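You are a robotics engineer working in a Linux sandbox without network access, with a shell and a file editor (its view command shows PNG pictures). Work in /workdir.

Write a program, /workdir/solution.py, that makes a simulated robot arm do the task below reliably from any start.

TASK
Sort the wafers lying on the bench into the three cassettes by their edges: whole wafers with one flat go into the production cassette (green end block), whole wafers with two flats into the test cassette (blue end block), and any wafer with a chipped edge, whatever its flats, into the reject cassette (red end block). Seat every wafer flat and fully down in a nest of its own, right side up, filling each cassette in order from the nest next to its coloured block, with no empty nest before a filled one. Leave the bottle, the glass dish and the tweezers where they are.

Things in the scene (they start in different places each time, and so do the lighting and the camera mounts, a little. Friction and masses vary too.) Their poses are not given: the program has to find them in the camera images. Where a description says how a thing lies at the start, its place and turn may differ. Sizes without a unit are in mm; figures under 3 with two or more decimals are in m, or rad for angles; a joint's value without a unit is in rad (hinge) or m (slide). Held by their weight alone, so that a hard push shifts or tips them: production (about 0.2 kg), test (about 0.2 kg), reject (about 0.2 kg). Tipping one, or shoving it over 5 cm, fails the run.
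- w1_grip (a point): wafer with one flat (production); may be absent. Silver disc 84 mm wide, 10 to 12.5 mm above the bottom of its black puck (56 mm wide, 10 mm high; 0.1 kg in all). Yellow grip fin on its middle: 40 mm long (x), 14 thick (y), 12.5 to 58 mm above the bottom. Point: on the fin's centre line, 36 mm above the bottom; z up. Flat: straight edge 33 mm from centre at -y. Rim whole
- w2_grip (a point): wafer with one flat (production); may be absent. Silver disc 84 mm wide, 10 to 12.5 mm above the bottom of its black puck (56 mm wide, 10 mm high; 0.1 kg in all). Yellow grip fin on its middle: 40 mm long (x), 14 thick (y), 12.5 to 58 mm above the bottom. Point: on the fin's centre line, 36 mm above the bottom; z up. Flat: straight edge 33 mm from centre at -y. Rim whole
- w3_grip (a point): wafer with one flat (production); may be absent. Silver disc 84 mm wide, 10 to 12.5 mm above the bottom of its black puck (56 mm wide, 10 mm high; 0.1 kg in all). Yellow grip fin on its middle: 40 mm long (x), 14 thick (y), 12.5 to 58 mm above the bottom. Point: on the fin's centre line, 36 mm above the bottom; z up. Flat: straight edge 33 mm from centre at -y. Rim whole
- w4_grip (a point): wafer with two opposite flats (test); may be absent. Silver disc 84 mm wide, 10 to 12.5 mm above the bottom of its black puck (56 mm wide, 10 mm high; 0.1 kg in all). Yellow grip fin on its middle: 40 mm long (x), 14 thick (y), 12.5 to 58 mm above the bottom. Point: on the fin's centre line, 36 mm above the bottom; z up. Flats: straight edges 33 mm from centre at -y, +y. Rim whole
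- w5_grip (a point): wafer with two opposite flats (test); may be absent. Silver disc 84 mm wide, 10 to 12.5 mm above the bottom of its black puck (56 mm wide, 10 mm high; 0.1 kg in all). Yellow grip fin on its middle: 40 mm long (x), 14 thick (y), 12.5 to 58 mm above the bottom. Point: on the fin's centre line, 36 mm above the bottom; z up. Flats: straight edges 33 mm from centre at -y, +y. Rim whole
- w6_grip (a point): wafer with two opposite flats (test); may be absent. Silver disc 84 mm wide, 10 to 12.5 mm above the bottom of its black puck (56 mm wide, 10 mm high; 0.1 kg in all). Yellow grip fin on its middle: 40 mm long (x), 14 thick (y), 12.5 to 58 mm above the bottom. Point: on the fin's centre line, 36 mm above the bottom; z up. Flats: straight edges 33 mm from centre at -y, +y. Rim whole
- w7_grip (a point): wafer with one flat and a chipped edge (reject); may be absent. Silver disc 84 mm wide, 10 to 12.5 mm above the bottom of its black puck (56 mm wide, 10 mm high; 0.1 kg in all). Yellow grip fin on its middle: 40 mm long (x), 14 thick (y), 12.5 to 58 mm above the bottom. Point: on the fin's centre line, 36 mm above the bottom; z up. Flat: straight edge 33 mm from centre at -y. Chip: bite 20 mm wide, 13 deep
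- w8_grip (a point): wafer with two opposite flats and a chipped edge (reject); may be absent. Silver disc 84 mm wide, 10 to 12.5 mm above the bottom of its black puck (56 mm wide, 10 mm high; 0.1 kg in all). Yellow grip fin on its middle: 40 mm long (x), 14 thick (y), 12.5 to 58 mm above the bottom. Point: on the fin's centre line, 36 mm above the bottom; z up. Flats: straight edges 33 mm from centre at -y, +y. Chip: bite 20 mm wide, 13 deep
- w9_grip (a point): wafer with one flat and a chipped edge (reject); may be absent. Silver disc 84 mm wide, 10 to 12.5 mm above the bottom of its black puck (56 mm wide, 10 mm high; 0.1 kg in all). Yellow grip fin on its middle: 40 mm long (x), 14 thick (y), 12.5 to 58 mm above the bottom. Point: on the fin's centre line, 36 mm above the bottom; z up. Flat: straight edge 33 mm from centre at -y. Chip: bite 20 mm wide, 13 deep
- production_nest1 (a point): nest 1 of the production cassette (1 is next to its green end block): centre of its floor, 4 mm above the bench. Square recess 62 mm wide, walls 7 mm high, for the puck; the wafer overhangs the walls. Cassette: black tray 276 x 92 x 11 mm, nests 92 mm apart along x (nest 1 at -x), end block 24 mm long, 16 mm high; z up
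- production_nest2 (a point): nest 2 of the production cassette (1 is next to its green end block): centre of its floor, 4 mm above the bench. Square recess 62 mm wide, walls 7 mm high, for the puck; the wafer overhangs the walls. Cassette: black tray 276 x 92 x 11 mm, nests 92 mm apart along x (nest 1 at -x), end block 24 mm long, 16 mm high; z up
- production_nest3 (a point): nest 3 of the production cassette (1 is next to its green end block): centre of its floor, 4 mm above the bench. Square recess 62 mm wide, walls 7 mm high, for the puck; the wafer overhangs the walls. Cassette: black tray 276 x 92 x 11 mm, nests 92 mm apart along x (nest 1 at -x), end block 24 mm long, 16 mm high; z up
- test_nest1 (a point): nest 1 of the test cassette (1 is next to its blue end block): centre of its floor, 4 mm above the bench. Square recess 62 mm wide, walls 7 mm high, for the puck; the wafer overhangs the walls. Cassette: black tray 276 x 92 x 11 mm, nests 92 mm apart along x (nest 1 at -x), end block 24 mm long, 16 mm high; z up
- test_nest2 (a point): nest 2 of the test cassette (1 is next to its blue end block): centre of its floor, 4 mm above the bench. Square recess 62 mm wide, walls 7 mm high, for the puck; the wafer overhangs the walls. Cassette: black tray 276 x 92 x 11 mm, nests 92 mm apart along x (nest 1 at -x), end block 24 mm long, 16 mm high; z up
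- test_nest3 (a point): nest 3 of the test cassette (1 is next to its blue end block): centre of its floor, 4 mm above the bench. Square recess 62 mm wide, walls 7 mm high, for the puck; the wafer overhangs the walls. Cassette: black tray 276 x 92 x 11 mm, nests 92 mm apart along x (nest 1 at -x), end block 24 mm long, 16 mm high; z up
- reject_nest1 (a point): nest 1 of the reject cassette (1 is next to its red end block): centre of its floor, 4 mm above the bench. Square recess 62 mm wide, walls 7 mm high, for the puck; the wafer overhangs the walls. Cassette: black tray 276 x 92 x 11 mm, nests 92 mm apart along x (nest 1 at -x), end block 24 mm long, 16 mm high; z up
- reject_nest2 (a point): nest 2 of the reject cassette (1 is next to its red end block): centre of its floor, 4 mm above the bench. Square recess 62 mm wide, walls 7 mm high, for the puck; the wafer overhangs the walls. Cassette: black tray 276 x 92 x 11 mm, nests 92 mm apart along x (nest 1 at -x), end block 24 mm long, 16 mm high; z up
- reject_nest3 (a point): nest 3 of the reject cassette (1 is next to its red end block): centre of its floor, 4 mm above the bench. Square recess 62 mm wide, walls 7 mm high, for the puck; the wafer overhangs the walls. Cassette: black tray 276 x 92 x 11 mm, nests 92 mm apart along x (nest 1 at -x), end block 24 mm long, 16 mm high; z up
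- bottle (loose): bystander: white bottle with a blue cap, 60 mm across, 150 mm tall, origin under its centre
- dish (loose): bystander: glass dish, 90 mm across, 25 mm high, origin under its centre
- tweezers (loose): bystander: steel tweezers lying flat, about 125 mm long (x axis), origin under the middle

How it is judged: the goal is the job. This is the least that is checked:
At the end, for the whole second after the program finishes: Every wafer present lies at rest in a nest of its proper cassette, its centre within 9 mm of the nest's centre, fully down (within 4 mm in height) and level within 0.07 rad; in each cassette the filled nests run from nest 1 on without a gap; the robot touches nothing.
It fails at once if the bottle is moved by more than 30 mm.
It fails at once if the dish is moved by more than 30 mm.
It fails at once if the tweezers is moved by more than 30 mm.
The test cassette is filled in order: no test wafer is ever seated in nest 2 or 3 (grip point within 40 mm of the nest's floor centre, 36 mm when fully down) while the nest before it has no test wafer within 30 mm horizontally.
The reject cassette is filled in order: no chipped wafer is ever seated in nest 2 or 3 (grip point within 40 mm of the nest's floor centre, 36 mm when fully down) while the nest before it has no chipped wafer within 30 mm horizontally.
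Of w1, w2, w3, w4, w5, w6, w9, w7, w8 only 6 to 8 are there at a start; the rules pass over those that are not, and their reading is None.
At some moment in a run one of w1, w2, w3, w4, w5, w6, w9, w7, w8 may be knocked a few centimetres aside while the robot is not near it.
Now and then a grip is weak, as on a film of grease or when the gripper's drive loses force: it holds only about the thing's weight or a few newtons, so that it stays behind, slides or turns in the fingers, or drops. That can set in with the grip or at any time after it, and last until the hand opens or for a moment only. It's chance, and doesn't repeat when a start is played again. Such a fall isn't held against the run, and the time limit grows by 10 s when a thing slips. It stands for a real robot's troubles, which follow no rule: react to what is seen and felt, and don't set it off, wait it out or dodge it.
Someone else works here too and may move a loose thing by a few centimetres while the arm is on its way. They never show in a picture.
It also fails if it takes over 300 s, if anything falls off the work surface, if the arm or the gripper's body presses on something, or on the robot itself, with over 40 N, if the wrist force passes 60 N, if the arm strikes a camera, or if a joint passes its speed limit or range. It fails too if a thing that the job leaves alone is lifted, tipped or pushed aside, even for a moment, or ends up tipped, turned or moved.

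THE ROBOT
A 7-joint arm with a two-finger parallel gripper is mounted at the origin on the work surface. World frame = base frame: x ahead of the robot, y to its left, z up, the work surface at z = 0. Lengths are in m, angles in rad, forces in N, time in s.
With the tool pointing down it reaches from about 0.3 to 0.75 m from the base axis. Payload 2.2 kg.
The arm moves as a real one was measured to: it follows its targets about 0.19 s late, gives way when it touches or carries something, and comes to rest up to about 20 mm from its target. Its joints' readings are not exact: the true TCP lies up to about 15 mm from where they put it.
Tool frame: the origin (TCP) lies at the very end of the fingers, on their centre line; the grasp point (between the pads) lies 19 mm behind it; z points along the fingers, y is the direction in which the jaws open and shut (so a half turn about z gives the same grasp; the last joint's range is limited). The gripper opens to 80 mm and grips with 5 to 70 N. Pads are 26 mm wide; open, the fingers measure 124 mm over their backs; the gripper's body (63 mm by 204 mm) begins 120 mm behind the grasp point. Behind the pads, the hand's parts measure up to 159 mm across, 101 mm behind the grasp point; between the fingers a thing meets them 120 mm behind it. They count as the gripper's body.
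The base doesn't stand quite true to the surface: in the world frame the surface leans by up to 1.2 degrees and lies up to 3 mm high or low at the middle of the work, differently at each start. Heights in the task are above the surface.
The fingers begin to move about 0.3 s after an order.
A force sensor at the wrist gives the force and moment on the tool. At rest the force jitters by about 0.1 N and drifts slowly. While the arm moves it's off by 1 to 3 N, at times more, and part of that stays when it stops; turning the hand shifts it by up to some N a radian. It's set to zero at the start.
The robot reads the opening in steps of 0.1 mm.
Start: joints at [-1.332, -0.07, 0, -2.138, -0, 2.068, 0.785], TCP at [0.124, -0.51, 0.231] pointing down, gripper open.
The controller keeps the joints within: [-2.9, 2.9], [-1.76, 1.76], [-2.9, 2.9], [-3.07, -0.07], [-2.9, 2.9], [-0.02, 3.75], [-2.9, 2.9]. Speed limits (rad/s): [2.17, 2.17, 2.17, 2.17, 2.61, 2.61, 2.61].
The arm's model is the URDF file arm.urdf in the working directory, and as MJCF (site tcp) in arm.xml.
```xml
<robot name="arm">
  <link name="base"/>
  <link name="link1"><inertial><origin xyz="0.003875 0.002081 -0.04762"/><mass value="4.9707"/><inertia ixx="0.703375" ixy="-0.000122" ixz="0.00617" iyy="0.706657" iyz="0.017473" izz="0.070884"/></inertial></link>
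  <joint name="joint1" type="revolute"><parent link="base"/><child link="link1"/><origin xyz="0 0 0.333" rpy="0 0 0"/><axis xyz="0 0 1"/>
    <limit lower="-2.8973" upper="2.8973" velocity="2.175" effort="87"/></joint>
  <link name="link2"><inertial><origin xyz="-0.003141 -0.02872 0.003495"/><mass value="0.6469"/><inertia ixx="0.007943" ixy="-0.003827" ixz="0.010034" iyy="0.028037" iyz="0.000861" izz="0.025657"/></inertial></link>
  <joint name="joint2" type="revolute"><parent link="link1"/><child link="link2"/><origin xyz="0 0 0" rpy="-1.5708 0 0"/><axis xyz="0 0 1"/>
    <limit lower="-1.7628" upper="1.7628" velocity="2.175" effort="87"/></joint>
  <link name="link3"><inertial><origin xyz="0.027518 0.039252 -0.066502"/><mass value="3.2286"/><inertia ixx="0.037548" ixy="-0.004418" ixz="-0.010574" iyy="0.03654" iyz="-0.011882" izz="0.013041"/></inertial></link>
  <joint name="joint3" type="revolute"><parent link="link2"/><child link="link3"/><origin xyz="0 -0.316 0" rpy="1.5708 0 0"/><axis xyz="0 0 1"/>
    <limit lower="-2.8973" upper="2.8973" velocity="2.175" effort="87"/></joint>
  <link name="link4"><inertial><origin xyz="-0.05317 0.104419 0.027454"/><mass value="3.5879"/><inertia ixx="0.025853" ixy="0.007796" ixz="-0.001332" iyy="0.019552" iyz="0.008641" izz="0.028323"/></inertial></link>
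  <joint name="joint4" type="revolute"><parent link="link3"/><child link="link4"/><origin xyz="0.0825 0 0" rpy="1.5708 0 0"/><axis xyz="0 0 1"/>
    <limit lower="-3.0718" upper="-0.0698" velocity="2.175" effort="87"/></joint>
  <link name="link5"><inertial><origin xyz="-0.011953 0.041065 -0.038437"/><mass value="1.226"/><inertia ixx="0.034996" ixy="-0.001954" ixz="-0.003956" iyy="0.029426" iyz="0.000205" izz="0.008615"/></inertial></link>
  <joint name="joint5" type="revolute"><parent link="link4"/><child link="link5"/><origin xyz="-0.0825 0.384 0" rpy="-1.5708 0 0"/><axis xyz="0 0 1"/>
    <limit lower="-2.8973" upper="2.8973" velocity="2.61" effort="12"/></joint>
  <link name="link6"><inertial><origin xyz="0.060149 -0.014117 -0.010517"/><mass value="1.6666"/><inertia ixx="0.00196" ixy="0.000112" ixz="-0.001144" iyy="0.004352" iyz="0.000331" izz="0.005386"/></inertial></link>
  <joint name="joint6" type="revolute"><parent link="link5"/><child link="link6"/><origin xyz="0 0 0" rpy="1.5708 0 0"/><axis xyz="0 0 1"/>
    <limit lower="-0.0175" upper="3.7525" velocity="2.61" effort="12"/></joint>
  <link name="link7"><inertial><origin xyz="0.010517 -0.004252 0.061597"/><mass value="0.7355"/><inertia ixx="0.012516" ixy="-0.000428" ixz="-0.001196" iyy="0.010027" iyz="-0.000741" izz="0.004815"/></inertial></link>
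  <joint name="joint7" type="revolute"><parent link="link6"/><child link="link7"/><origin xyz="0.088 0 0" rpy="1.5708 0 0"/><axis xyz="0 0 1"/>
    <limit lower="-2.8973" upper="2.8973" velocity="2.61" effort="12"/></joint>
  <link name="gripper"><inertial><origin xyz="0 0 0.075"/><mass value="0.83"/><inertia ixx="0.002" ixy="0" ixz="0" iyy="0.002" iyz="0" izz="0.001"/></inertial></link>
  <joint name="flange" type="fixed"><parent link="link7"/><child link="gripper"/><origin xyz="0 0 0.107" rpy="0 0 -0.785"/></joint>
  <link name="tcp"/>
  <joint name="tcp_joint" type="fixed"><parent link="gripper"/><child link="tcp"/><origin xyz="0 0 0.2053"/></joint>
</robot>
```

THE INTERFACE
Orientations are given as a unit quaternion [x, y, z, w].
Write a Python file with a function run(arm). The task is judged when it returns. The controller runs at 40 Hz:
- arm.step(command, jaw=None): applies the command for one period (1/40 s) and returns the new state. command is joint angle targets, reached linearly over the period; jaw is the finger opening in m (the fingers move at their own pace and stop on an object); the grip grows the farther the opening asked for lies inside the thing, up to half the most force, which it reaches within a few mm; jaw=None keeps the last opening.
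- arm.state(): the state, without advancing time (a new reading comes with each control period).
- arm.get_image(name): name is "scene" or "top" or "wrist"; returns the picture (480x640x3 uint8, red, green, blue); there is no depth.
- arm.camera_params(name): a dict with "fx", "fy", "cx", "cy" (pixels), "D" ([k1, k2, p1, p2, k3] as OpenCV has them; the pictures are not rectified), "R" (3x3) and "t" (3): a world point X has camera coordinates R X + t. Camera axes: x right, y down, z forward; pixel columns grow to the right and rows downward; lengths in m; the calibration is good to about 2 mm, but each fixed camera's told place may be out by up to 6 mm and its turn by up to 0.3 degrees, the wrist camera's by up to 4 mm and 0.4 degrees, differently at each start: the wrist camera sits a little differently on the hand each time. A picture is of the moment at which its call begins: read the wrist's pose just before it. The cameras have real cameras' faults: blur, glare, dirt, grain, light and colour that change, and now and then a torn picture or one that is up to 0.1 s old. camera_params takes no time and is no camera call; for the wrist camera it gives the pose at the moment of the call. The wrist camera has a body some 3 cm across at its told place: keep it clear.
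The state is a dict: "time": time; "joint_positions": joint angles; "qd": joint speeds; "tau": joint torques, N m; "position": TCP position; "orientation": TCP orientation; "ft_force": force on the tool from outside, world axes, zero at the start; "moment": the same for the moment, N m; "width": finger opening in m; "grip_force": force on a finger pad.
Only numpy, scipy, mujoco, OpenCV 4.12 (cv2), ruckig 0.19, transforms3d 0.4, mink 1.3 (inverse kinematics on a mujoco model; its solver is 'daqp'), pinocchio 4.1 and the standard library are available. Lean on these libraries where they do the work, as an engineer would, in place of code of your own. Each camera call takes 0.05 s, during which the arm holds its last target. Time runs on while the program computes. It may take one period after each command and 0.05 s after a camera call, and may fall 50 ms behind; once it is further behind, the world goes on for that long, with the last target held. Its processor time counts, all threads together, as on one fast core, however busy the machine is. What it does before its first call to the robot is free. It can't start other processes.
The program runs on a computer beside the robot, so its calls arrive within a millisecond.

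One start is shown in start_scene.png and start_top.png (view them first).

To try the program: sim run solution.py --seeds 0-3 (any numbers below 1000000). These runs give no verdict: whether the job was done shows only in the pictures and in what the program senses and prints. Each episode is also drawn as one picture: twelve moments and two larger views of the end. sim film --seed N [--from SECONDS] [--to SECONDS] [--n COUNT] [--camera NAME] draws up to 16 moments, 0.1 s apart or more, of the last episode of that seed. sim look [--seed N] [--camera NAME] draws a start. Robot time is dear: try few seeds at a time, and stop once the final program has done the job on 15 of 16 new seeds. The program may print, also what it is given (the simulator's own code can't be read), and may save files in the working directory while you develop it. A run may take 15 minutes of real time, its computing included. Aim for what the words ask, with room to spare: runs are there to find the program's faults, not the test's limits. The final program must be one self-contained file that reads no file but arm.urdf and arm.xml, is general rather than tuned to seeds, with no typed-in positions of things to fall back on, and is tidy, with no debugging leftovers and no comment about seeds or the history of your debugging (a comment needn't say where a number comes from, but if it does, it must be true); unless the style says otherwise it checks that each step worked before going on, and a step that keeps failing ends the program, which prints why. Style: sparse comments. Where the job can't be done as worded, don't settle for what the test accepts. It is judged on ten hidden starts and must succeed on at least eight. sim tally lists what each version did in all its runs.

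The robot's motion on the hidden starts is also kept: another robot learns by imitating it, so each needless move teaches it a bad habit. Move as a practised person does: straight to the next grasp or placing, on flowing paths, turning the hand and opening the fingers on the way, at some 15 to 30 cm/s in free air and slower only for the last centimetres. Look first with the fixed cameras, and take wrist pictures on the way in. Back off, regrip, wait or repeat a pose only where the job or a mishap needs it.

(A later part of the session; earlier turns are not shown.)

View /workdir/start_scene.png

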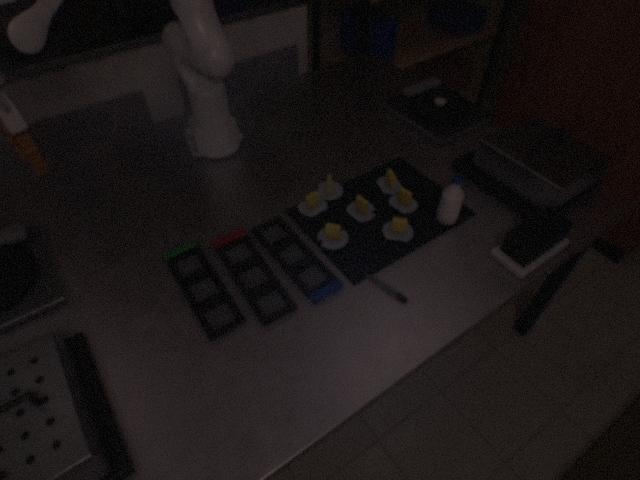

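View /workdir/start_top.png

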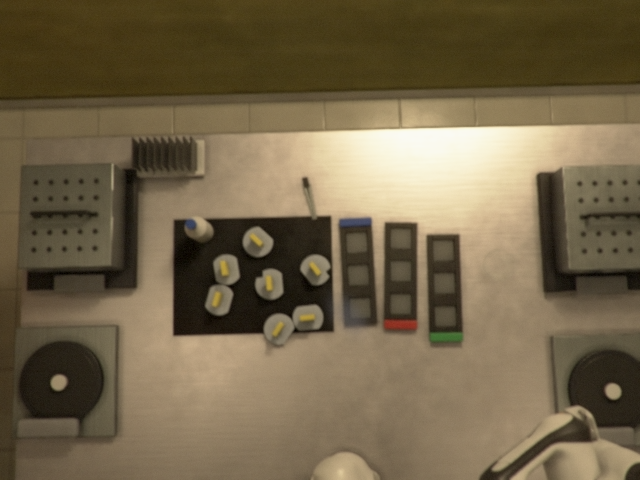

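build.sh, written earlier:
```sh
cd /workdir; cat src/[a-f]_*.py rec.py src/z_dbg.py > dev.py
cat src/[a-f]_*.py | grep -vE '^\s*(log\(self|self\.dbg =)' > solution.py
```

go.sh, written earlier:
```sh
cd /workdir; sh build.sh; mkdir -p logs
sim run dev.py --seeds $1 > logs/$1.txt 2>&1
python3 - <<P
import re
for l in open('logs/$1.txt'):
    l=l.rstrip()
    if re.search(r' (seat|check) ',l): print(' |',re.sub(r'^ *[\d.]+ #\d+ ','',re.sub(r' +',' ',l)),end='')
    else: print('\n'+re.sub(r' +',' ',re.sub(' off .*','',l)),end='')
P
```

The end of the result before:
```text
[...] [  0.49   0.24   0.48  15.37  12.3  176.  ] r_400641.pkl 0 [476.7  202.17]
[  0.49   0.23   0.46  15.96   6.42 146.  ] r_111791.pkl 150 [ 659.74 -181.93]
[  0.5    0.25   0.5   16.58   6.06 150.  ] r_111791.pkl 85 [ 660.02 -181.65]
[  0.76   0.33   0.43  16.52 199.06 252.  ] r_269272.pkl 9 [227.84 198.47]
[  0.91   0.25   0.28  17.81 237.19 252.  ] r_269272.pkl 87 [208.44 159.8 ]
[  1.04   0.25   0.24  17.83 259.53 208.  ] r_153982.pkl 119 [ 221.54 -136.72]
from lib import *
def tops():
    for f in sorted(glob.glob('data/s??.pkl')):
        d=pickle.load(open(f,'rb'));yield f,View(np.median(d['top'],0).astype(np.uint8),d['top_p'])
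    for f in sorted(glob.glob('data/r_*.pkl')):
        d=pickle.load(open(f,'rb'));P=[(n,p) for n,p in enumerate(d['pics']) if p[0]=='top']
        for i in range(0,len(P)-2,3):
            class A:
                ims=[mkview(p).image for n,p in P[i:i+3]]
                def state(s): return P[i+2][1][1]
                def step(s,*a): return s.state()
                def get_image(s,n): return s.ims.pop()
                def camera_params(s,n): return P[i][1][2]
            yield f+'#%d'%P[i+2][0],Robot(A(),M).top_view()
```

```bash
cd /workdir && python3 -c "
from ed import *
edit('e_vision.py',('0.009 < f.width < 0.03','0.0105 < f.width < 0.03'),('f.light[0] + 0.3 * f.contrast','f.light[0] - 0.18 * f.contrast'))"
export OMP_NUM_THREADS=1 OPENBLAS_NUM_THREADS=1; python3 t13.py | head -4; python3 - <<'E'
from lib import *
import re
old={};exec(''.join(open(f'src_v61/{n}.py').read() for n in('a_head','b_const','c_util','d_motion','e_vision')),old)
o=[]
for f in sorted(glob.glob('data/s??.pkl')):
    d=pickle.load(open(f,'rb'));v=View(np.median(d['top'],0).astype(np.uint8),d['top_p']);o.append((len(find_fins(v,balanced(v))),len(old['find_fins'](v,balanced(v)))))
print(o)
E
sh build.sh; python3 -m pyflakes solution.py; awk 'length>122' solution.py; grep -nE "dbg|log\(self|seed|pickle|open\(" solution.py; md5sum solution.py
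cat > fin.py <<'E'
import subprocess,sys,re,cv2,numpy as np
out=subprocess.run(['sim','run','solution.py','--seeds',sys.argv[1]],capture_output=True,text=True).stdout;open(f'logs/fin_{sys.argv[1]}.txt','w').write(out);print(out);T=[]
for s,t in re.findall(r'seed (\d+): \w+ \(([\d.]+) s',out):
    o=subprocess.run(['sim','film','--seed',s,'--from',str(float(t)-8.3),'--to',str(float(t)-8.2),'--n','1','--camera','top'],capture_output=True,text=True).stdout
    z=lambda a:cv2.resize(a,(int(a.shape[1]*400/a.shape[0]),400),interpolation=cv2.INTER_CUBIC)
    im=cv2.imread(re.search(r'/workdir/pics/film_\d+_%s.png'%s,out)[0])
    row=np.hstack([z(cv2.imread(o.split()[-1])[180:335,280:480]),z(im[815:1025,720:1080]),z(im[675:,:600])]);cv2.putText(row,s,(5,25),0,.9,(0,0,255),2);T.append(row)
cv2.imwrite('m2.png',np.vstack(T))
E
unset OMP_NUM_THREADS OPENBLAS_NUM_THREADS; python3 fin.py 400-403
```

View /workdir/m2.png

```text
2693
[  0.2    0.05   0.24  13.67  13.09 249.  ] r_315539.pkl 33 [429.45 -38.02]
[  0.27   0.08   0.29  14.61  13.68 251.  ] r_315539.pkl 105 [520.17 -33.51]
[  0.29   0.07   0.25  17.33 123.53 248.  ] r_175033.pkl 103 [ 327.05 -105.15]
[(5, 6), (8, 8), (8, 8), (8, 8), (7, 7), (7, 7), (7, 7), (6, 6), (6, 6), (8, 8), (8, 8), (7, 7), (6, 6), (8, 8), (8, 8), (6, 6)]
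49d8d2f0d687beba9232fe4d7deef54e  solution.py
seed 400: ran (59.25 s)
  peaks (forces smoothed over 0.04 s; joint_speed as a share of its limit): {'wrist_N': 8.14, 'joint_speed': 0.46}
  printed:
    Seated: 3 reject, 2 production, 2 test
seed 401: ran (90.42 s)
  peaks (forces smoothed over 0.04 s; joint_speed as a share of its limit): {'wrist_N': 8.45, 'joint_speed': 0.5}; upsets: ['w1 was moved 19 mm at 11.4 s']
  printed:
    Stopped: nest 2 of the test cassette could not be reached.
seed 402: ran (49.88 s)
  peaks (forces smoothed over 0.04 s; joint_speed as a share of its limit): {'wrist_N': 7.88, 'joint_speed': 0.57}; upsets: ['w1 was moved 20 mm at 2.8 s']
  printed:
    Seated: 1 reject, 2 production, 3 test
seed 403: ran (51.5 s)
  peaks (forces smoothed over 0.04 s; joint_speed as a share of its limit): {'wrist_N': 7.44, 'joint_speed': 0.61}; upsets: ['production was moved 28 mm at 2.4 s', 'w3 knocked at 8.3 s']
  printed:
    Seated: 2 reject, 2 production, 2 test
seed 400 drawn, picture: /workdir/pics/film_67_400.png
seed 401 drawn, picture: /workdir/pics/film_67_401.png
seed 402 drawn, picture: /workdir/pics/film_67_402.png
seed 403 drawn, picture: /workdir/pics/film_67_403.png
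4 run
```

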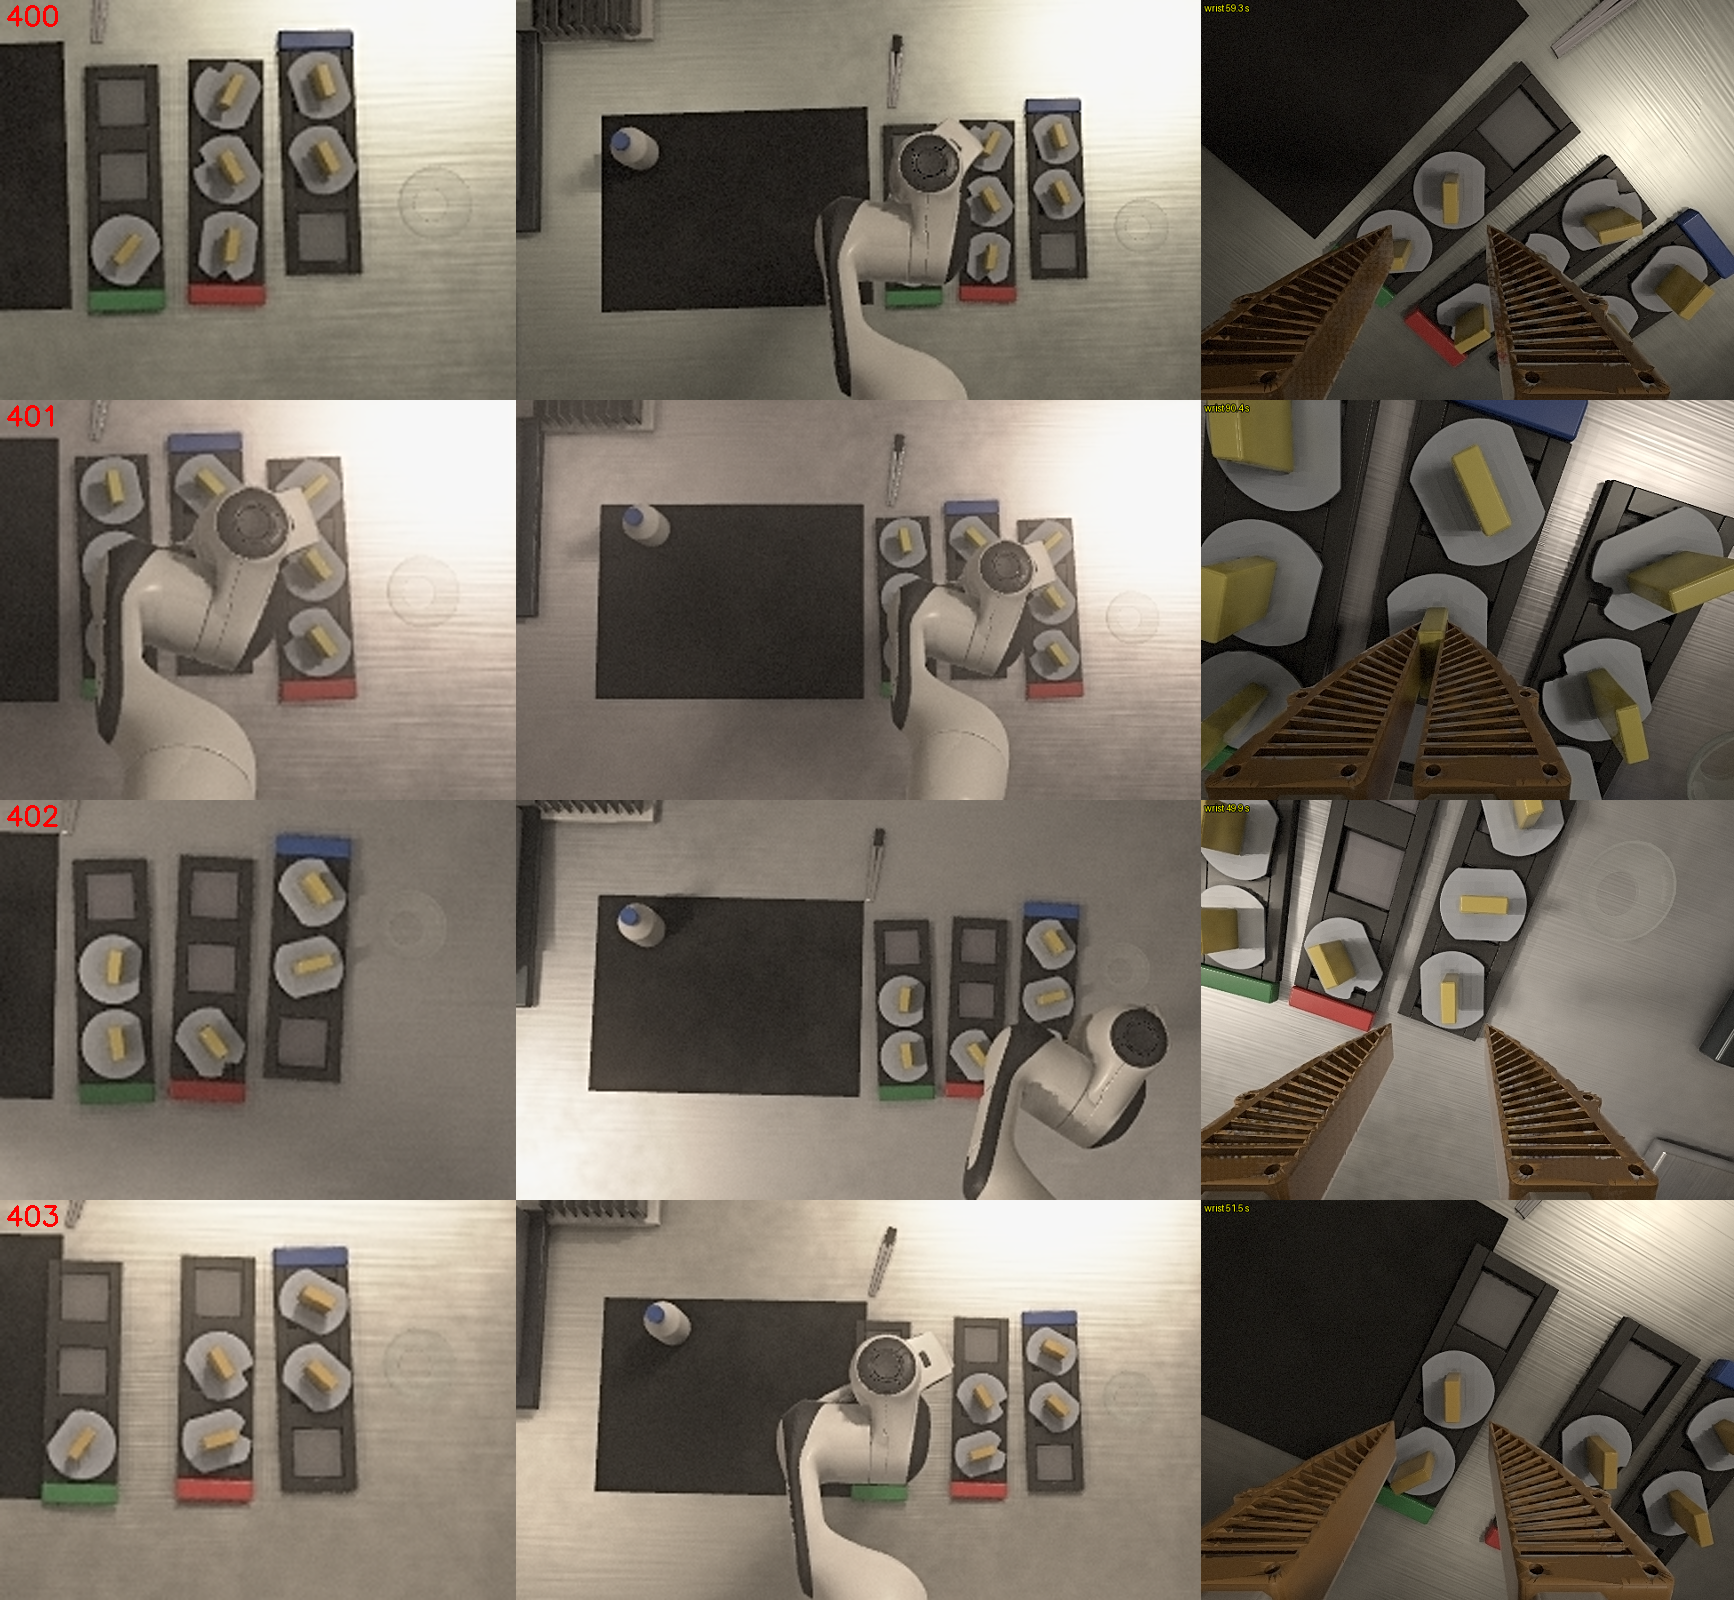

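```bash
cd /workdir && ls data/r_* | sed 's/.*r_//;s/.pkl//' >> good.txt; mv data/r_*.pkl data/old/; sh go.sh 401; python3 - <<'E'
from lib import *
old={};exec(''.join(open(f'src_v61/{n}.py').read() for n in('a_head','b_const','c_util','d_motion','e_vision')),old)
d=pickle.load(open('data/s00.pkl','rb'));im=np.median(d['top'],0).astype(np.uint8);v=View(im,d['top_p']);v.image=im
F=old['find_fins'](v,balanced(v));print()
for f in F: print('  ',f.xy*1e3,'%.1f %.1f c %.2f'%(f.length*1e3,f.width*1e3,f.contrast),f.light)
cv2.imwrite('m.png',draw(v,[(np.array([*f.xy,.04])+RIM.points[::3],(0,255,0)) for f in F],'',2))
E
```

View /workdir/m.png

```text

seed 401: ran (91.07 s, 0.64 s of it while the program computed)
 peaks (forces smoothed over 0.04 s; joint_speed as a share of its limit): {'wrist_N': 8.45, 'joint_speed': 0.5}; upsets: ['w1 was moved 19 mm at 11.4 s']
 printed:
 0.3 #2 survey 8 new 8 unmatched 0 vacated 0
 3.9 #9 close reject True [-4. 3.9] 0.58 [455. 88. 8.] | seat 0 far 0.7 above -1.4 push 5.7 waited 1.47 hold [-0. -0. 26.] -0.01 | check [-0.4 -1.6 -0.5] 0.025
 12.1 #36 close reject True [ 4.6 -4.7] 0.57 [567. 91. 7.] | seat 1 far 0.6 above -1.8 push 4.6 waited 1.45 hold [-0. -0. 26.] -0.01 | check [ 0.3 -1.2 -1.2] 0.016
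 19.9 #61 close production True [-2.8 3.5] -0.78 [662. 78. 8.] | seat 0 far 0.6 above -1.9 push 5.4 waited 1.40 hold [-1. -0. 26.] -0.01 | check [ 0.7 -0.5 -1.7] 0.009
 26.8 #86 close test True [2.8 4.5] -0.83 [456. 199. 9.] | seat 0 far 0.5 above -1.2 push 4.5 waited 1.45 hold [-0. -0. 26.] -0.01 | check [-0.3 1.1 -2. ] 0.015
 34.5 #111 close production True [-2.9 3.6] -0.73 [688. 183. 11.] | seat 1 far 0.5 above 0.1 push 3.2 waited 1.35 hold [-0. -0. 25.] -0.01 | check [ 0.3 -0.3 0.1] 0.017
 41.1 #134 close production True [-3.1 3.5] -0.75 [570. 200. 9.] | seat 2 far 0.7 above -1.2 push 3.7 waited 1.42 hold [-1. -0. 25.] -0.01 | check [ 0.6 -0.9 -1.5] 0.015
 48.5 #159 close reject True [3.2 4.1] 0.54 [457. 298. 10.] | seat 2 far 0.6 above -1.3 push 3.5 waited 1.42 hold [-1. -0. 26.] 0.01 | check [ 0.4 -1. -1.7] 0.01
 58.5 #187 close test True [2.7 4.4] -0.78 [468. 409. 13.]
 Stopped: nest 2 of the test cassette could not be reached.
 saved data/r_272737.pkl
seed 401 drawn, picture: /workdir/pics/film_68_401.png
1 run
   [667.52  91.38] 34.3 13.0 c 0.36 [0.95 0.96 0.84]
   [575.  308.8] 36.3 15.8 c 0.31 [0.92 0.95 0.9 ]
   [559.    98.85] 31.0 13.9 c 0.45 [0.95 0.95 0.73]
   [460.11 193.82] 35.6 14.5 c 0.55 [1.11 1.06 0.62]
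   [453.02 311.07] 36.9 15.6 c 0.51 [1.13 1.09 0.68]
   [451.    91.18] 34.5 14.9 c 0.54 [1.07 1.02 0.59]
```

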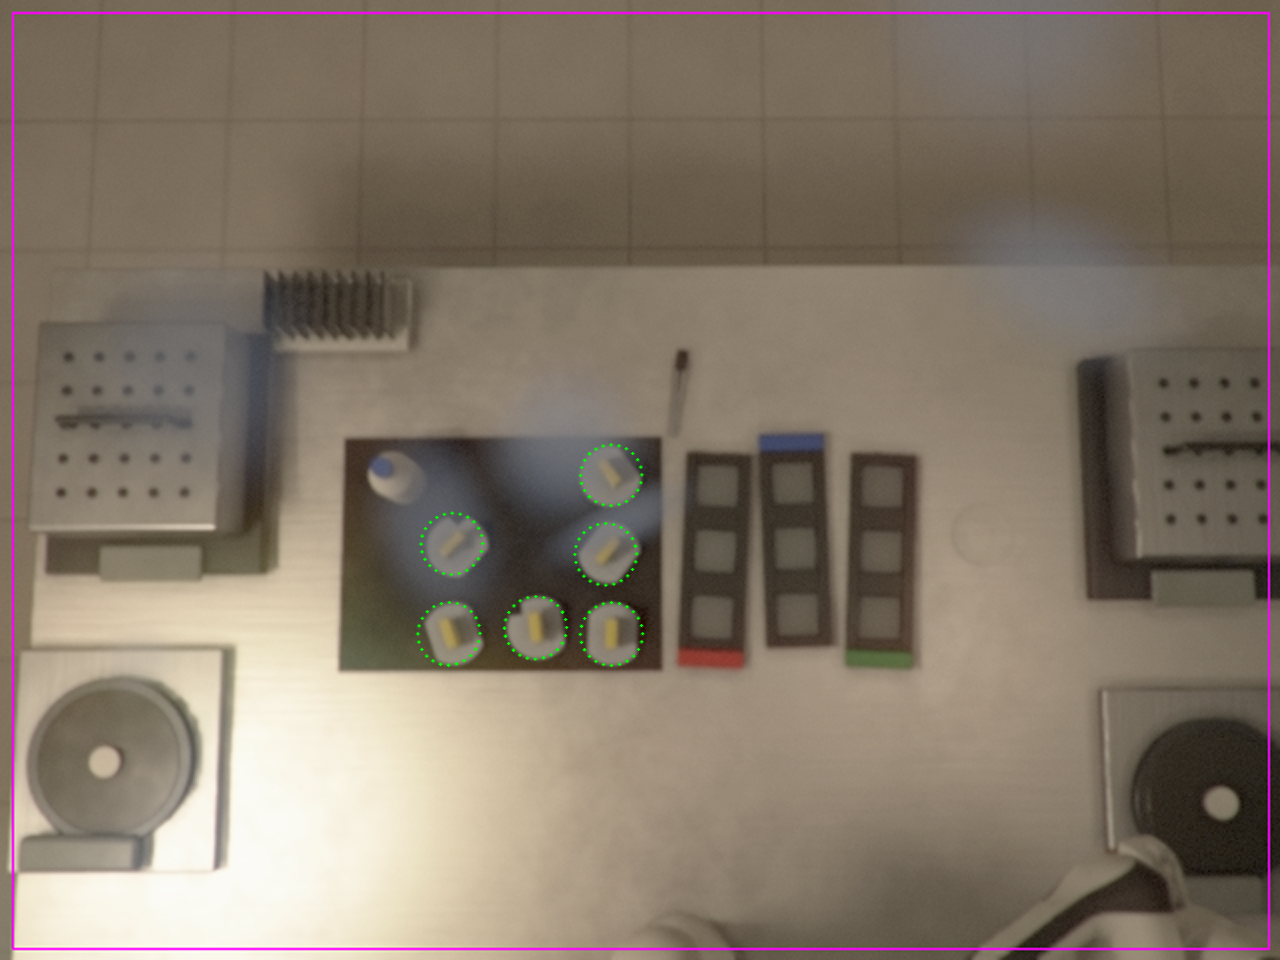

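```bash
cd /workdir && python3 -c "
from ed import *
edit('e_vision.py',('f.light[0] - 0.18 * f.contrast','f.light[0] + 0.3 * f.contrast'))"; python3 show.py 272737 195:215 | cut -c1-170; python3 - <<'E'
from lib import *
d=pickle.load(open('data/r_272737.pkl','rb'));print(len(d['pics']))
for c,j,s in [x for x in d['steps'] if 62.8<x[2]['time']<65][::3]+d['steps'][-300::100]: print('%.2f'%s['time'],np.array(s['position'])*1e3,np.array(s['ft_force']))
E
```

```text
195 60.65 H 0.93 [-0.77 -0.15 25.03] [-0.01  0.01] w 12.1 g 35 None None far 401.4 above 94.1
196 61.02 H 0.90 [-0.79 -0.17 25.05] [-0.01  0.01] w 12.1 g 35 None None far 307.4 above 94.9
197 61.40 H 0.82 [-0.81 -0.17 25.03] [-0.01  0.01] w 12.1 g 35 None None far 214.0 above 94.6
198 61.67 H 0.83 [-0.84 -0.17 25.04] [-0.01  0.01] w 12.1 g 35 [ 576.28 -170.35    9.13] [-0.74 -0.56] -177.9 met 0.62 1.32 far 145.9 above 95.1
199 61.88 H 0.86 [-0.89 -0.19 25.07] [-0.01  0.01] w 12.1 g 35 [ 575.61 -171.25    9.31] [-0.91 -0.55] -177.8 met 0.67 0.98 far 96.8 above 90.3
200 62.08 H 0.83 [-0.89 -0.21 25.14] [-0.01  0.01] w 12.1 g 35 [ 575.02 -172.08    9.41] [-1.01 -0.54] -177.8 met 0.71 0.76 far 53.3 above 89.8
201 62.27 H 0.90 [-0.89 -0.22 25.13] [-0.01  0.01] w 12.1 g 35 [ 574.77 -172.74    9.34] [-1.   -0.55] -177.9 met 0.54 0.6 far 18.4 above 89.5
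202 62.48 H 0.85 [-0.88 -0.23 25.2 ] [-0.01  0.01] w 12.1 g 35 [ 574.11 -173.57    3.25] [-0.91 -0.57] -178.0 met 0.76 0.47 far 3.5 above 71.1
203 62.67 H 0.88 [-0.86 -0.25 25.27] [-0.01  0.01] w 12.1 g 35 [ 573.86 -173.46    4.68] [-0.87 -0.59] -178.0 met 0.69 0.58 far 0.4 above 40.4
204 62.88 H 0.89 [-0.85 -0.26 25.28] [-0.01  0.01] w 12.1 g 35 [ 573.5  -173.11    5.82] [-0.83 -0.6 ] -178.0 met 0.63 0.58 far 0.2 above 20.8
205
62.83 [ 574.97 -173.49   60.83] [ 0.4  -2.61 -0.79]
62.95 [ 575.04 -173.56   52.35] [ 0.04 -1.43 -1.81]
63.02 [ 575.07 -173.59   49.77] [-0.11 -2.73 -1.53]
63.10 [ 574.63 -173.45   49.15] [-0.9  -2.7  -1.07]
63.17 [ 574.39 -173.4    48.92] [-0.76 -2.29 -0.53]
63.25 [ 574.22 -173.35   47.74] [-1.   -2.41 -0.75]
63.33 [ 574.19 -173.33   45.45] [-0.02 -1.81 -0.89]
63.40 [ 574.26 -173.36   42.98] [-0.35 -1.5  -1.06]
63.48 [ 574.39 -173.41   40.39] [-0.93 -2.42 -1.17]
63.55 [ 574.49 -173.44   37.69] [-1.   -2.39 -0.82]
63.62 [ 574.48 -173.46   34.92] [-0.61 -2.48 -0.7 ]
63.70 [ 574.67 -173.42   33.58] [-0.12 -1.99  1.13]
63.77 [ 574.99 -173.54   33.68] [-0.48 -2.08  0.69]
63.85 [ 574.97 -173.53   33.67] [-0.53 -1.89  0.68]
63.92 [ 574.97 -173.5    33.66] [-0.53 -1.77  0.81]
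64.00 [ 574.99 -173.54   33.66] [-0.56 -1.83  1.11]
64.08 [ 574.97 -173.52   33.64] [-0.54 -1.82  1.22]
64.15 [ 574.98 -173.52   33.64] [-0.41 -1.71  1.51]
64.22 [ 574.98 -173.51   33.62] [-0.35 -1.81  1.65]
64.30 [ 574.96 -173.51   33.6 ] [-0.68 -1.69  1.92]
64.38 [ 574.97 -173.49   33.59] [-0.55 -1.65  2.22]
64.45 [ 574.98 -173.51   33.6 ] [-0.64 -1.51  2.46]
64.53 [ 574.96 -173.51   33.58] [-0.46 -1.7   2.64]
64.60 [ 574.96 -173.52   33.58] [-0.42 -1.52  2.83]
64.67 [ 574.95 -173.49   33.55] [-0.47 -1.53  3.19]
64.75 [ 574.95 -173.49   33.55] [-0.55 -1.52  3.43]
64.83 [ 574.92 -173.5    33.52] [-0.47 -1.54  3.59]
64.90 [ 574.94 -173.5    33.54] [-0.56 -1.59  3.89]
64.97 [ 574.93 -173.5    33.51] [-0.41 -1.6   3.94]
81.65 [ 574.92 -173.38   33.45] [-1.23 -3.31  5.37]
84.15 [ 574.94 -173.36   33.46] [-1.29 -3.36  5.3 ]
86.65 [ 574.92 -173.37   33.44] [-1.2  -3.42  5.43]
```

```bash
cd /workdir && cat > e9.py <<'E'
from ed import *
edit('b_const.py',('PRESS = 0.006','PRESS = 0.009'))
edit('f_job.py',
('''            stalled = above > robot.lift.position[0] - seat[2] + 0.002 and robot.lift.position[0] < seat[2] - PRESS + 1e-4
''','''            bottomed = entering and robot.lift.position[0] < seat[2] - PRESS + 1e-4
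'''),('if stalled or far','if bottomed or far'),
('waited > 2.5 and far < 0.002','waited > 2 and far < 0.001 * waited'))
E
python3 e9.py; sh go.sh 401; echo; md5sum solution.py; python3 - <<'E'
from lib import *
o=[]
for f in sorted(glob.glob('data/s??.pkl')):
    d=pickle.load(open(f,'rb'));v=View(np.median(d['top'],0).astype(np.uint8),d['top_p']);o.append(len(find_fins(v,balanced(v))))
print(o)
E
OMP_NUM_THREADS=1 OPENBLAS_NUM_THREADS=1 python3 t13.py | head -5
```

```text

seed 401: ran (69.23 s, 0.56 s of it while the program computed)
 peaks (forces smoothed over 0.04 s; joint_speed as a share of its limit): {'wrist_N': 8.84, 'joint_speed': 0.5}; upsets: ['w1 was moved 19 mm at 11.4 s']
 printed:
 0.3 #2 survey 8 new 8 unmatched 0 vacated 0
 3.9 #9 close reject True [-4. 3.9] 0.58 [455. 88. 8.] | seat 0 far 0.9 above -1.5 push 5.7 waited 1.43 hold [-0. -0. 26.] -0.01 | check [-0.2 -1.6 -0.3] 0.021
 12.0 #35 close reject True [ 4.7 -4.7] 0.57 [567. 91. 7.] | seat 1 far 0.6 above -1.9 push 4.6 waited 1.42 hold [-0. -0. 26.] -0.01 | check [ 0.2 -1.3 -1.2] 0.016
 19.9 #60 close production True [-2.8 3.5] -0.78 [662. 78. 8.] | seat 0 far 0.7 above -2.0 push 7.2 waited 1.40 hold [-0. -0. 26.] -0.01 | check [ 0.5 -0.3 -1.6] 0.008
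 26.8 #85 close test True [2.6 4.5] -0.82 [456. 199. 9.] | seat 0 far 0.6 above -2.1 push 4.0 waited 1.40 hold [-0. -0. 26.] -0.01 | check [-0.3 1.2 -2.2] 0.023
 34.4 #110 close production True [-2.9 3.6] -0.76 [688. 183. 11.] | seat 1 far 0.8 above -0.0 push 5.6 waited 1.38 hold [-0. -0. 25.] -0.01 | check [ 0.5 -0.3 0.3] 0.018
 41.0 #133 close production True [-3.1 3.5] -0.75 [570. 200. 9.] | seat 2 far 0.8 above -1.3 push 3.5 waited 1.42 hold [-1. -0. 25.] -0.01 | check [ 0.5 -0.9 -1.6] 0.017
 49.2 #162 close reject False [6.3 6.5] 0.26 [457. 298. 10.] | seat 2 far 0.7 above -1.6 push 3.4 waited 1.40 hold [-2. -0. 26.] 0.03 | check [ 0.3 -1.4 -2.2] 0.012
 56.2 #186 second look True reject 0.34146820497028335
 60.5 #195 close test True [3.4 5.2] -0.8 [468. 409. 13.] | seat 1 far 0.7 above -4.7 push 3.6 waited 1.53 hold [-1. -0. 25.] -0.01 | check [-0.5 1.1 -0.7] 0.02
 Seated: 3 reject, 3 production, 2 test
 saved data/r_272737.pkl
seed 401 drawn, picture: /workdir/pics/film_69_401.png
1 run
ad5500c0a059419d069fe348a8e9ac74  solution.py
[6, 8, 8, 8, 7, 7, 7, 6, 6, 8, 8, 7, 6, 8, 8, 6]
2799
[ -0.04  -0.01   0.21  18.31  43.44 126.  ] r_230994.pkl 235 [ 510.47 -158.11]
[  0.2    0.05   0.24  13.67  13.09 249.  ] r_315539.pkl 33 [429.45 -38.02]
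[  0.27   0.08   0.29  14.61  13.68 251.  ] r_315539.pkl 105 [520.17 -33.51]
[  0.29   0.07   0.25  17.33 123.53 248.  ] r_175033.pkl 103 [ 327.05 -105.15]
```

```bash
cd /workdir && python3 show.py 272737 148:164 | cut -c1-130; cat > t7.py <<'E'
from lib import *
d=pickle.load(open('data/r_272737.pkl','rb'));L={n:a for t,n,a in d['extra'] if a[0]=='W'};T=[]
for n in range(150,163):
    if n not in L: continue
    v=mkview(d['pics'][n]);p=Pose(*L[n][2][:2]);w=Wafer(p);H=hide_fin(v,v.hidden,p);w.inspect(v,H,p)
    print(n,np.roll(w.bite/np.maximum(w.looks,1e-9),3)[:7],(w.bite/np.maximum(w.looks,1e-9))[33:40])
    x,y=np.meshgrid(np.linspace(-.055,.055,300),np.linspace(.055,-.055,300));u=v.project(p(np.dstack([x,y,0*x+DISC_TOP])))
    im=sample(v.image,u)[...,::-1].copy();im[cv2.morphologyEx((sample(H,u)>0).astype(np.uint8),cv2.MORPH_GRADIENT,np.ones((2,2)))>0]=(255,0,255);cv2.putText(im,str(n),(5,20),0,.7,(0,0,255),2);T.append(im)
tile(T,6)
E
python3 t7.py
```

View /workdir/m.png

```text
151 46.67 W rel [ 106. -172.  115.] [448.55 304.33   8.56] [-0.  0.] 132.4 met 0.00 [0. 0.] -1.00 False
152 46.88 W rel [  69. -113.  115.] [457.38 295.83   8.34] [ 0.11 -0.14] 133.3 met 0.98 [0. 0.] -1.00 False
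153 47.08 W rel [ 41. -64. 113.] [457.95 295.7   10.36] [-0.02 -0.2 ] 132.5 met 0.95 [0.   0.36] -0.34 False
154 47.27 W rel [ 13. -17. 112.] [458.13 297.07  11.18] [-0.26 -0.75] 132.4 met 0.94 [0.43 0.36] -0.49 False
155 47.48 W rel [ -5.  11. 113.] [457.69 298.05  10.83] [-0.27 -1.02] 132.4 met 0.92 [1.02 0.96] -0.10 False
156 47.67 W rel [-13.  18. 113.] [457.54 298.3   10.46] [-0.31 -1.12] 132.4 met 0.93 [1.75 1.72] -0.01 False
157 47.88 W rel [-17.  17. 113.] [457.44 298.44  10.26] [-0.39 -1.23] 132.4 met 0.92 [2.53 2.53] 0.18 False
158 48.08 W rel [-17.  17. 113.] [457.44 298.52  10.09] [-0.42 -1.28] 132.4 met 0.93 [3.34 3.39] 0.29 False
159 48.27 W rel [-17.  17. 113.] [457.45 298.54  10.  ] [-0.44 -1.34] 132.4 met 0.93 [4.16 4.25] 0.36 True
160 48.48 W rel [-17.  17. 113.] [457.41 298.52   9.93] [-0.46 -1.38] 132.4 met 0.93 [4.94 5.07] 0.40 True
161 48.67 W rel [-10.  10.  99.] [457.35 298.4   10.06] [-0.48 -1.42] 132.4 met 0.92 [5.58 5.73] 0.26 False
162 48.88 W rel [-2.  0. 70.] [457.22 298.44  10.06] [-0.46 -1.47] 132.4 met 0.96 [6.35 6.53] 0.26 False
151 [0. 0. 0. 0. 0. 0. 0.] [0. 0. 0. 0. 0. 0. 0.]
152 [ 0.    0.    0.    0.    0.   -0.86 -0.9 ] [-0.9  -0.88 -0.9   0.    0.    0.    0.  ]
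153 [ 0.    0.    0.    0.    0.    0.   -0.87] [-0.9  -0.9  -0.91 -0.91 -0.91 -0.91 -0.92]
154 [ 0.    0.    0.    0.    0.    0.   -0.91] [-0.93 -0.93 -0.94 -0.94 -0.92 -0.92 -0.92]
155 [-0.75 -0.55 -0.75 -0.79 -0.16 -0.81 -0.91] [-0.95 -0.94 -0.93 -0.92 -0.93 -0.94 -0.94]
156 [-0.69 -0.62  0.    0.64 -0.25 -0.84 -0.83] [-0.95 -0.95 -0.95 -0.94 -0.95 -0.95 -0.95]
157 [-0.72 -0.29 -0.35  0.6  -0.2  -0.65 -0.8 ] [-0.95 -0.93 -0.93 -0.93 -0.93 -0.94 -0.94]
158 [-0.75 -0.32 -0.32  0.64 -0.26 -0.65 -0.77] [-0.94 -0.93 -0.94 -0.94 -0.95 -0.94 -0.95]
159 [-0.7  -0.32 -0.45  0.62 -0.47 -0.77 -0.85] [-0.96 -0.95 -0.95 -0.94 -0.94 -0.95 -0.95]
160 [-0.73 -0.27 -0.32  0.62 -0.49 -0.63 -0.83] [-0.95 -0.94 -0.94 -0.93 -0.94 -0.95 -0.94]
161 [-0.76 -0.84 -0.74 -0.81 -0.35 -0.83 -0.92] [-0.95 -0.95 -0.96 -0.94 -0.95 -0.95 -0.95]
162 [ 0.    0.    0.    0.    0.   -0.91 -0.93] [-0.95 -0.95 -0.95 -0.95 -0.95 -0.94 -0.95]
```

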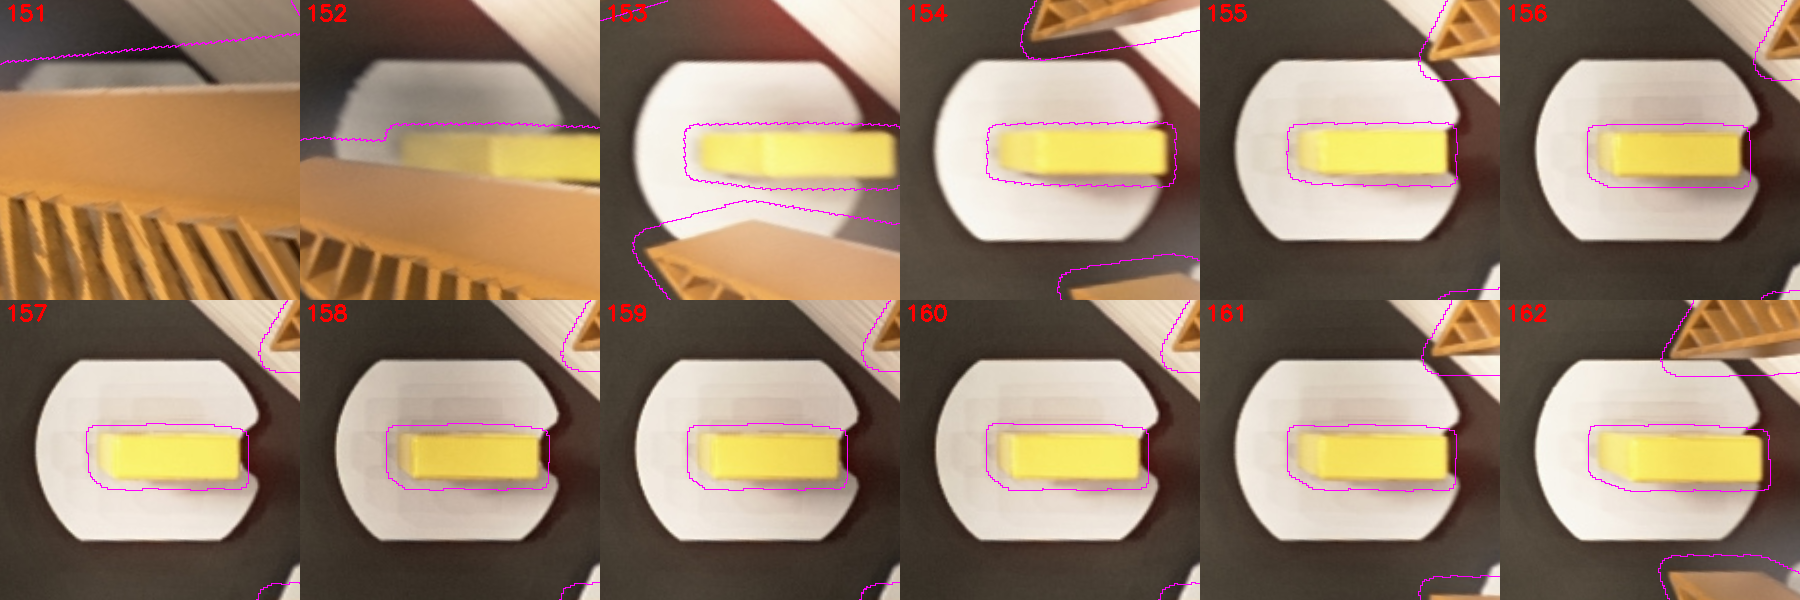

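```bash
cd /workdir && python3 chipset.py; cat > t14.py <<'E'
from lib import *
from multiprocessing import Pool
C=pickle.load(open('data/chips.pkl','rb'))
def work(k):
    c=C[k];w=Wafer(Pose(*c['frames'][0][1]));H=[]
    for pic,p in c['frames']:
        v=mkview(pic);p=Pose(*p);w.inspect(v,hide_fin(v,v.hidden,p),p);H.append((w.chip_score,w.classified,w.looks_like,w.looks[w.round_rim].all(),apart(v.tcp,p.p)))
    return k,c['kind'],H
R=Pool(4).map(work,list(C))
rej=[r for r in R if r[1]=='reject'];ok=[r for r in R if r[1]!='reject']
print(len(rej),len(ok),'mismatch',[(k,kind,round(H[-1][0],2)) for k,kind,H in R if H[-1][2]!=kind],'unclassified',[(k,kind,round(H[-1][0],2)) for k,kind,H in R if not H[-1][1]])
print('reject final',np.sort([H[-1][0] for _,_,H in rej])[:8]);print('reject worst with all rim seen',np.sort([min([h[0] for h in H if h[3]],default=1) for _,_,H in rej])[:8])
print('whole final',np.sort([H[-1][0] for _,_,H in ok])[-8:]);print('whole classified at',np.percentile([next((h[4] for h in H if h[1] and h[2]!='reject'),0)*1e3 for _,_,H in ok],[2,10,25,50]))
E
export OMP_NUM_THREADS=1 OPENBLAS_NUM_THREADS=1; python3 t14.py; python3 -c "
from ed import *
edit('e_vision.py',('        evidence = versus(np.where(np.isnan(bite) & (rim > 0.1), 0, bite), rim)','        unbroken = (rim > 0.1) & (spots > 0.6 * rim)\n        evidence = versus(np.where(np.isnan(bite) & unbroken, 0, bite), rim)'))
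edit('f_job.py',('distance=0.025','distance=0.03'),('from_behind(goal, 0.03)','from_behind(goal)'))"; python3 t14.py
```

```text
82 166 mismatch [('302361#33', 'test', np.float64(0.29)), ('60790#141', 'production', np.float64(0.37))] unclassified [('195383#67', 'test', np.float64(-0.2)), ('195383#100', 'production', np.float64(-0.13)), ('195383#193', 'test', np.float64(-0.43)), ('302361#33', 'test', np.float64(0.29)), ('30922#117', 'reject', np.float64(0.29)), ('272737#162', 'reject', np.float64(0.27))]
reject final [0.27 0.29 0.39 0.43 0.45 0.49 0.52 0.55]
reject worst with all rim seen [-0.1   0.12  0.16  0.25  0.28  0.3   0.39  0.4 ]
whole final [-0.42 -0.39 -0.34 -0.3  -0.2  -0.13  0.29  0.37]
whole classified at [ 0.   14.89 21.94 27.09]
82 166 mismatch [('302361#33', 'test', np.float64(0.38)), ('60790#141', 'production', np.float64(0.37))] unclassified [('195383#10', 'production', np.float64(-0.45)), ('195383#67', 'test', np.float64(-0.2)), ('195383#100', 'production', np.float64(-0.13)), ('195383#193', 'test', np.float64(-0.43)), ('30922#117', 'reject', np.float64(0.29)), ('272737#162', 'reject', np.float64(0.27))]
reject final [0.27 0.29 0.39 0.43 0.45 0.49 0.52 0.55]
reject worst with all rim seen [-0.1   0.12  0.16  0.25  0.28  0.3   0.39  0.4 ]
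whole final [-0.39 -0.34 -0.33 -0.3  -0.2  -0.13  0.37  0.38]
whole classified at [ 0.   16.35 22.13 27.07]
```

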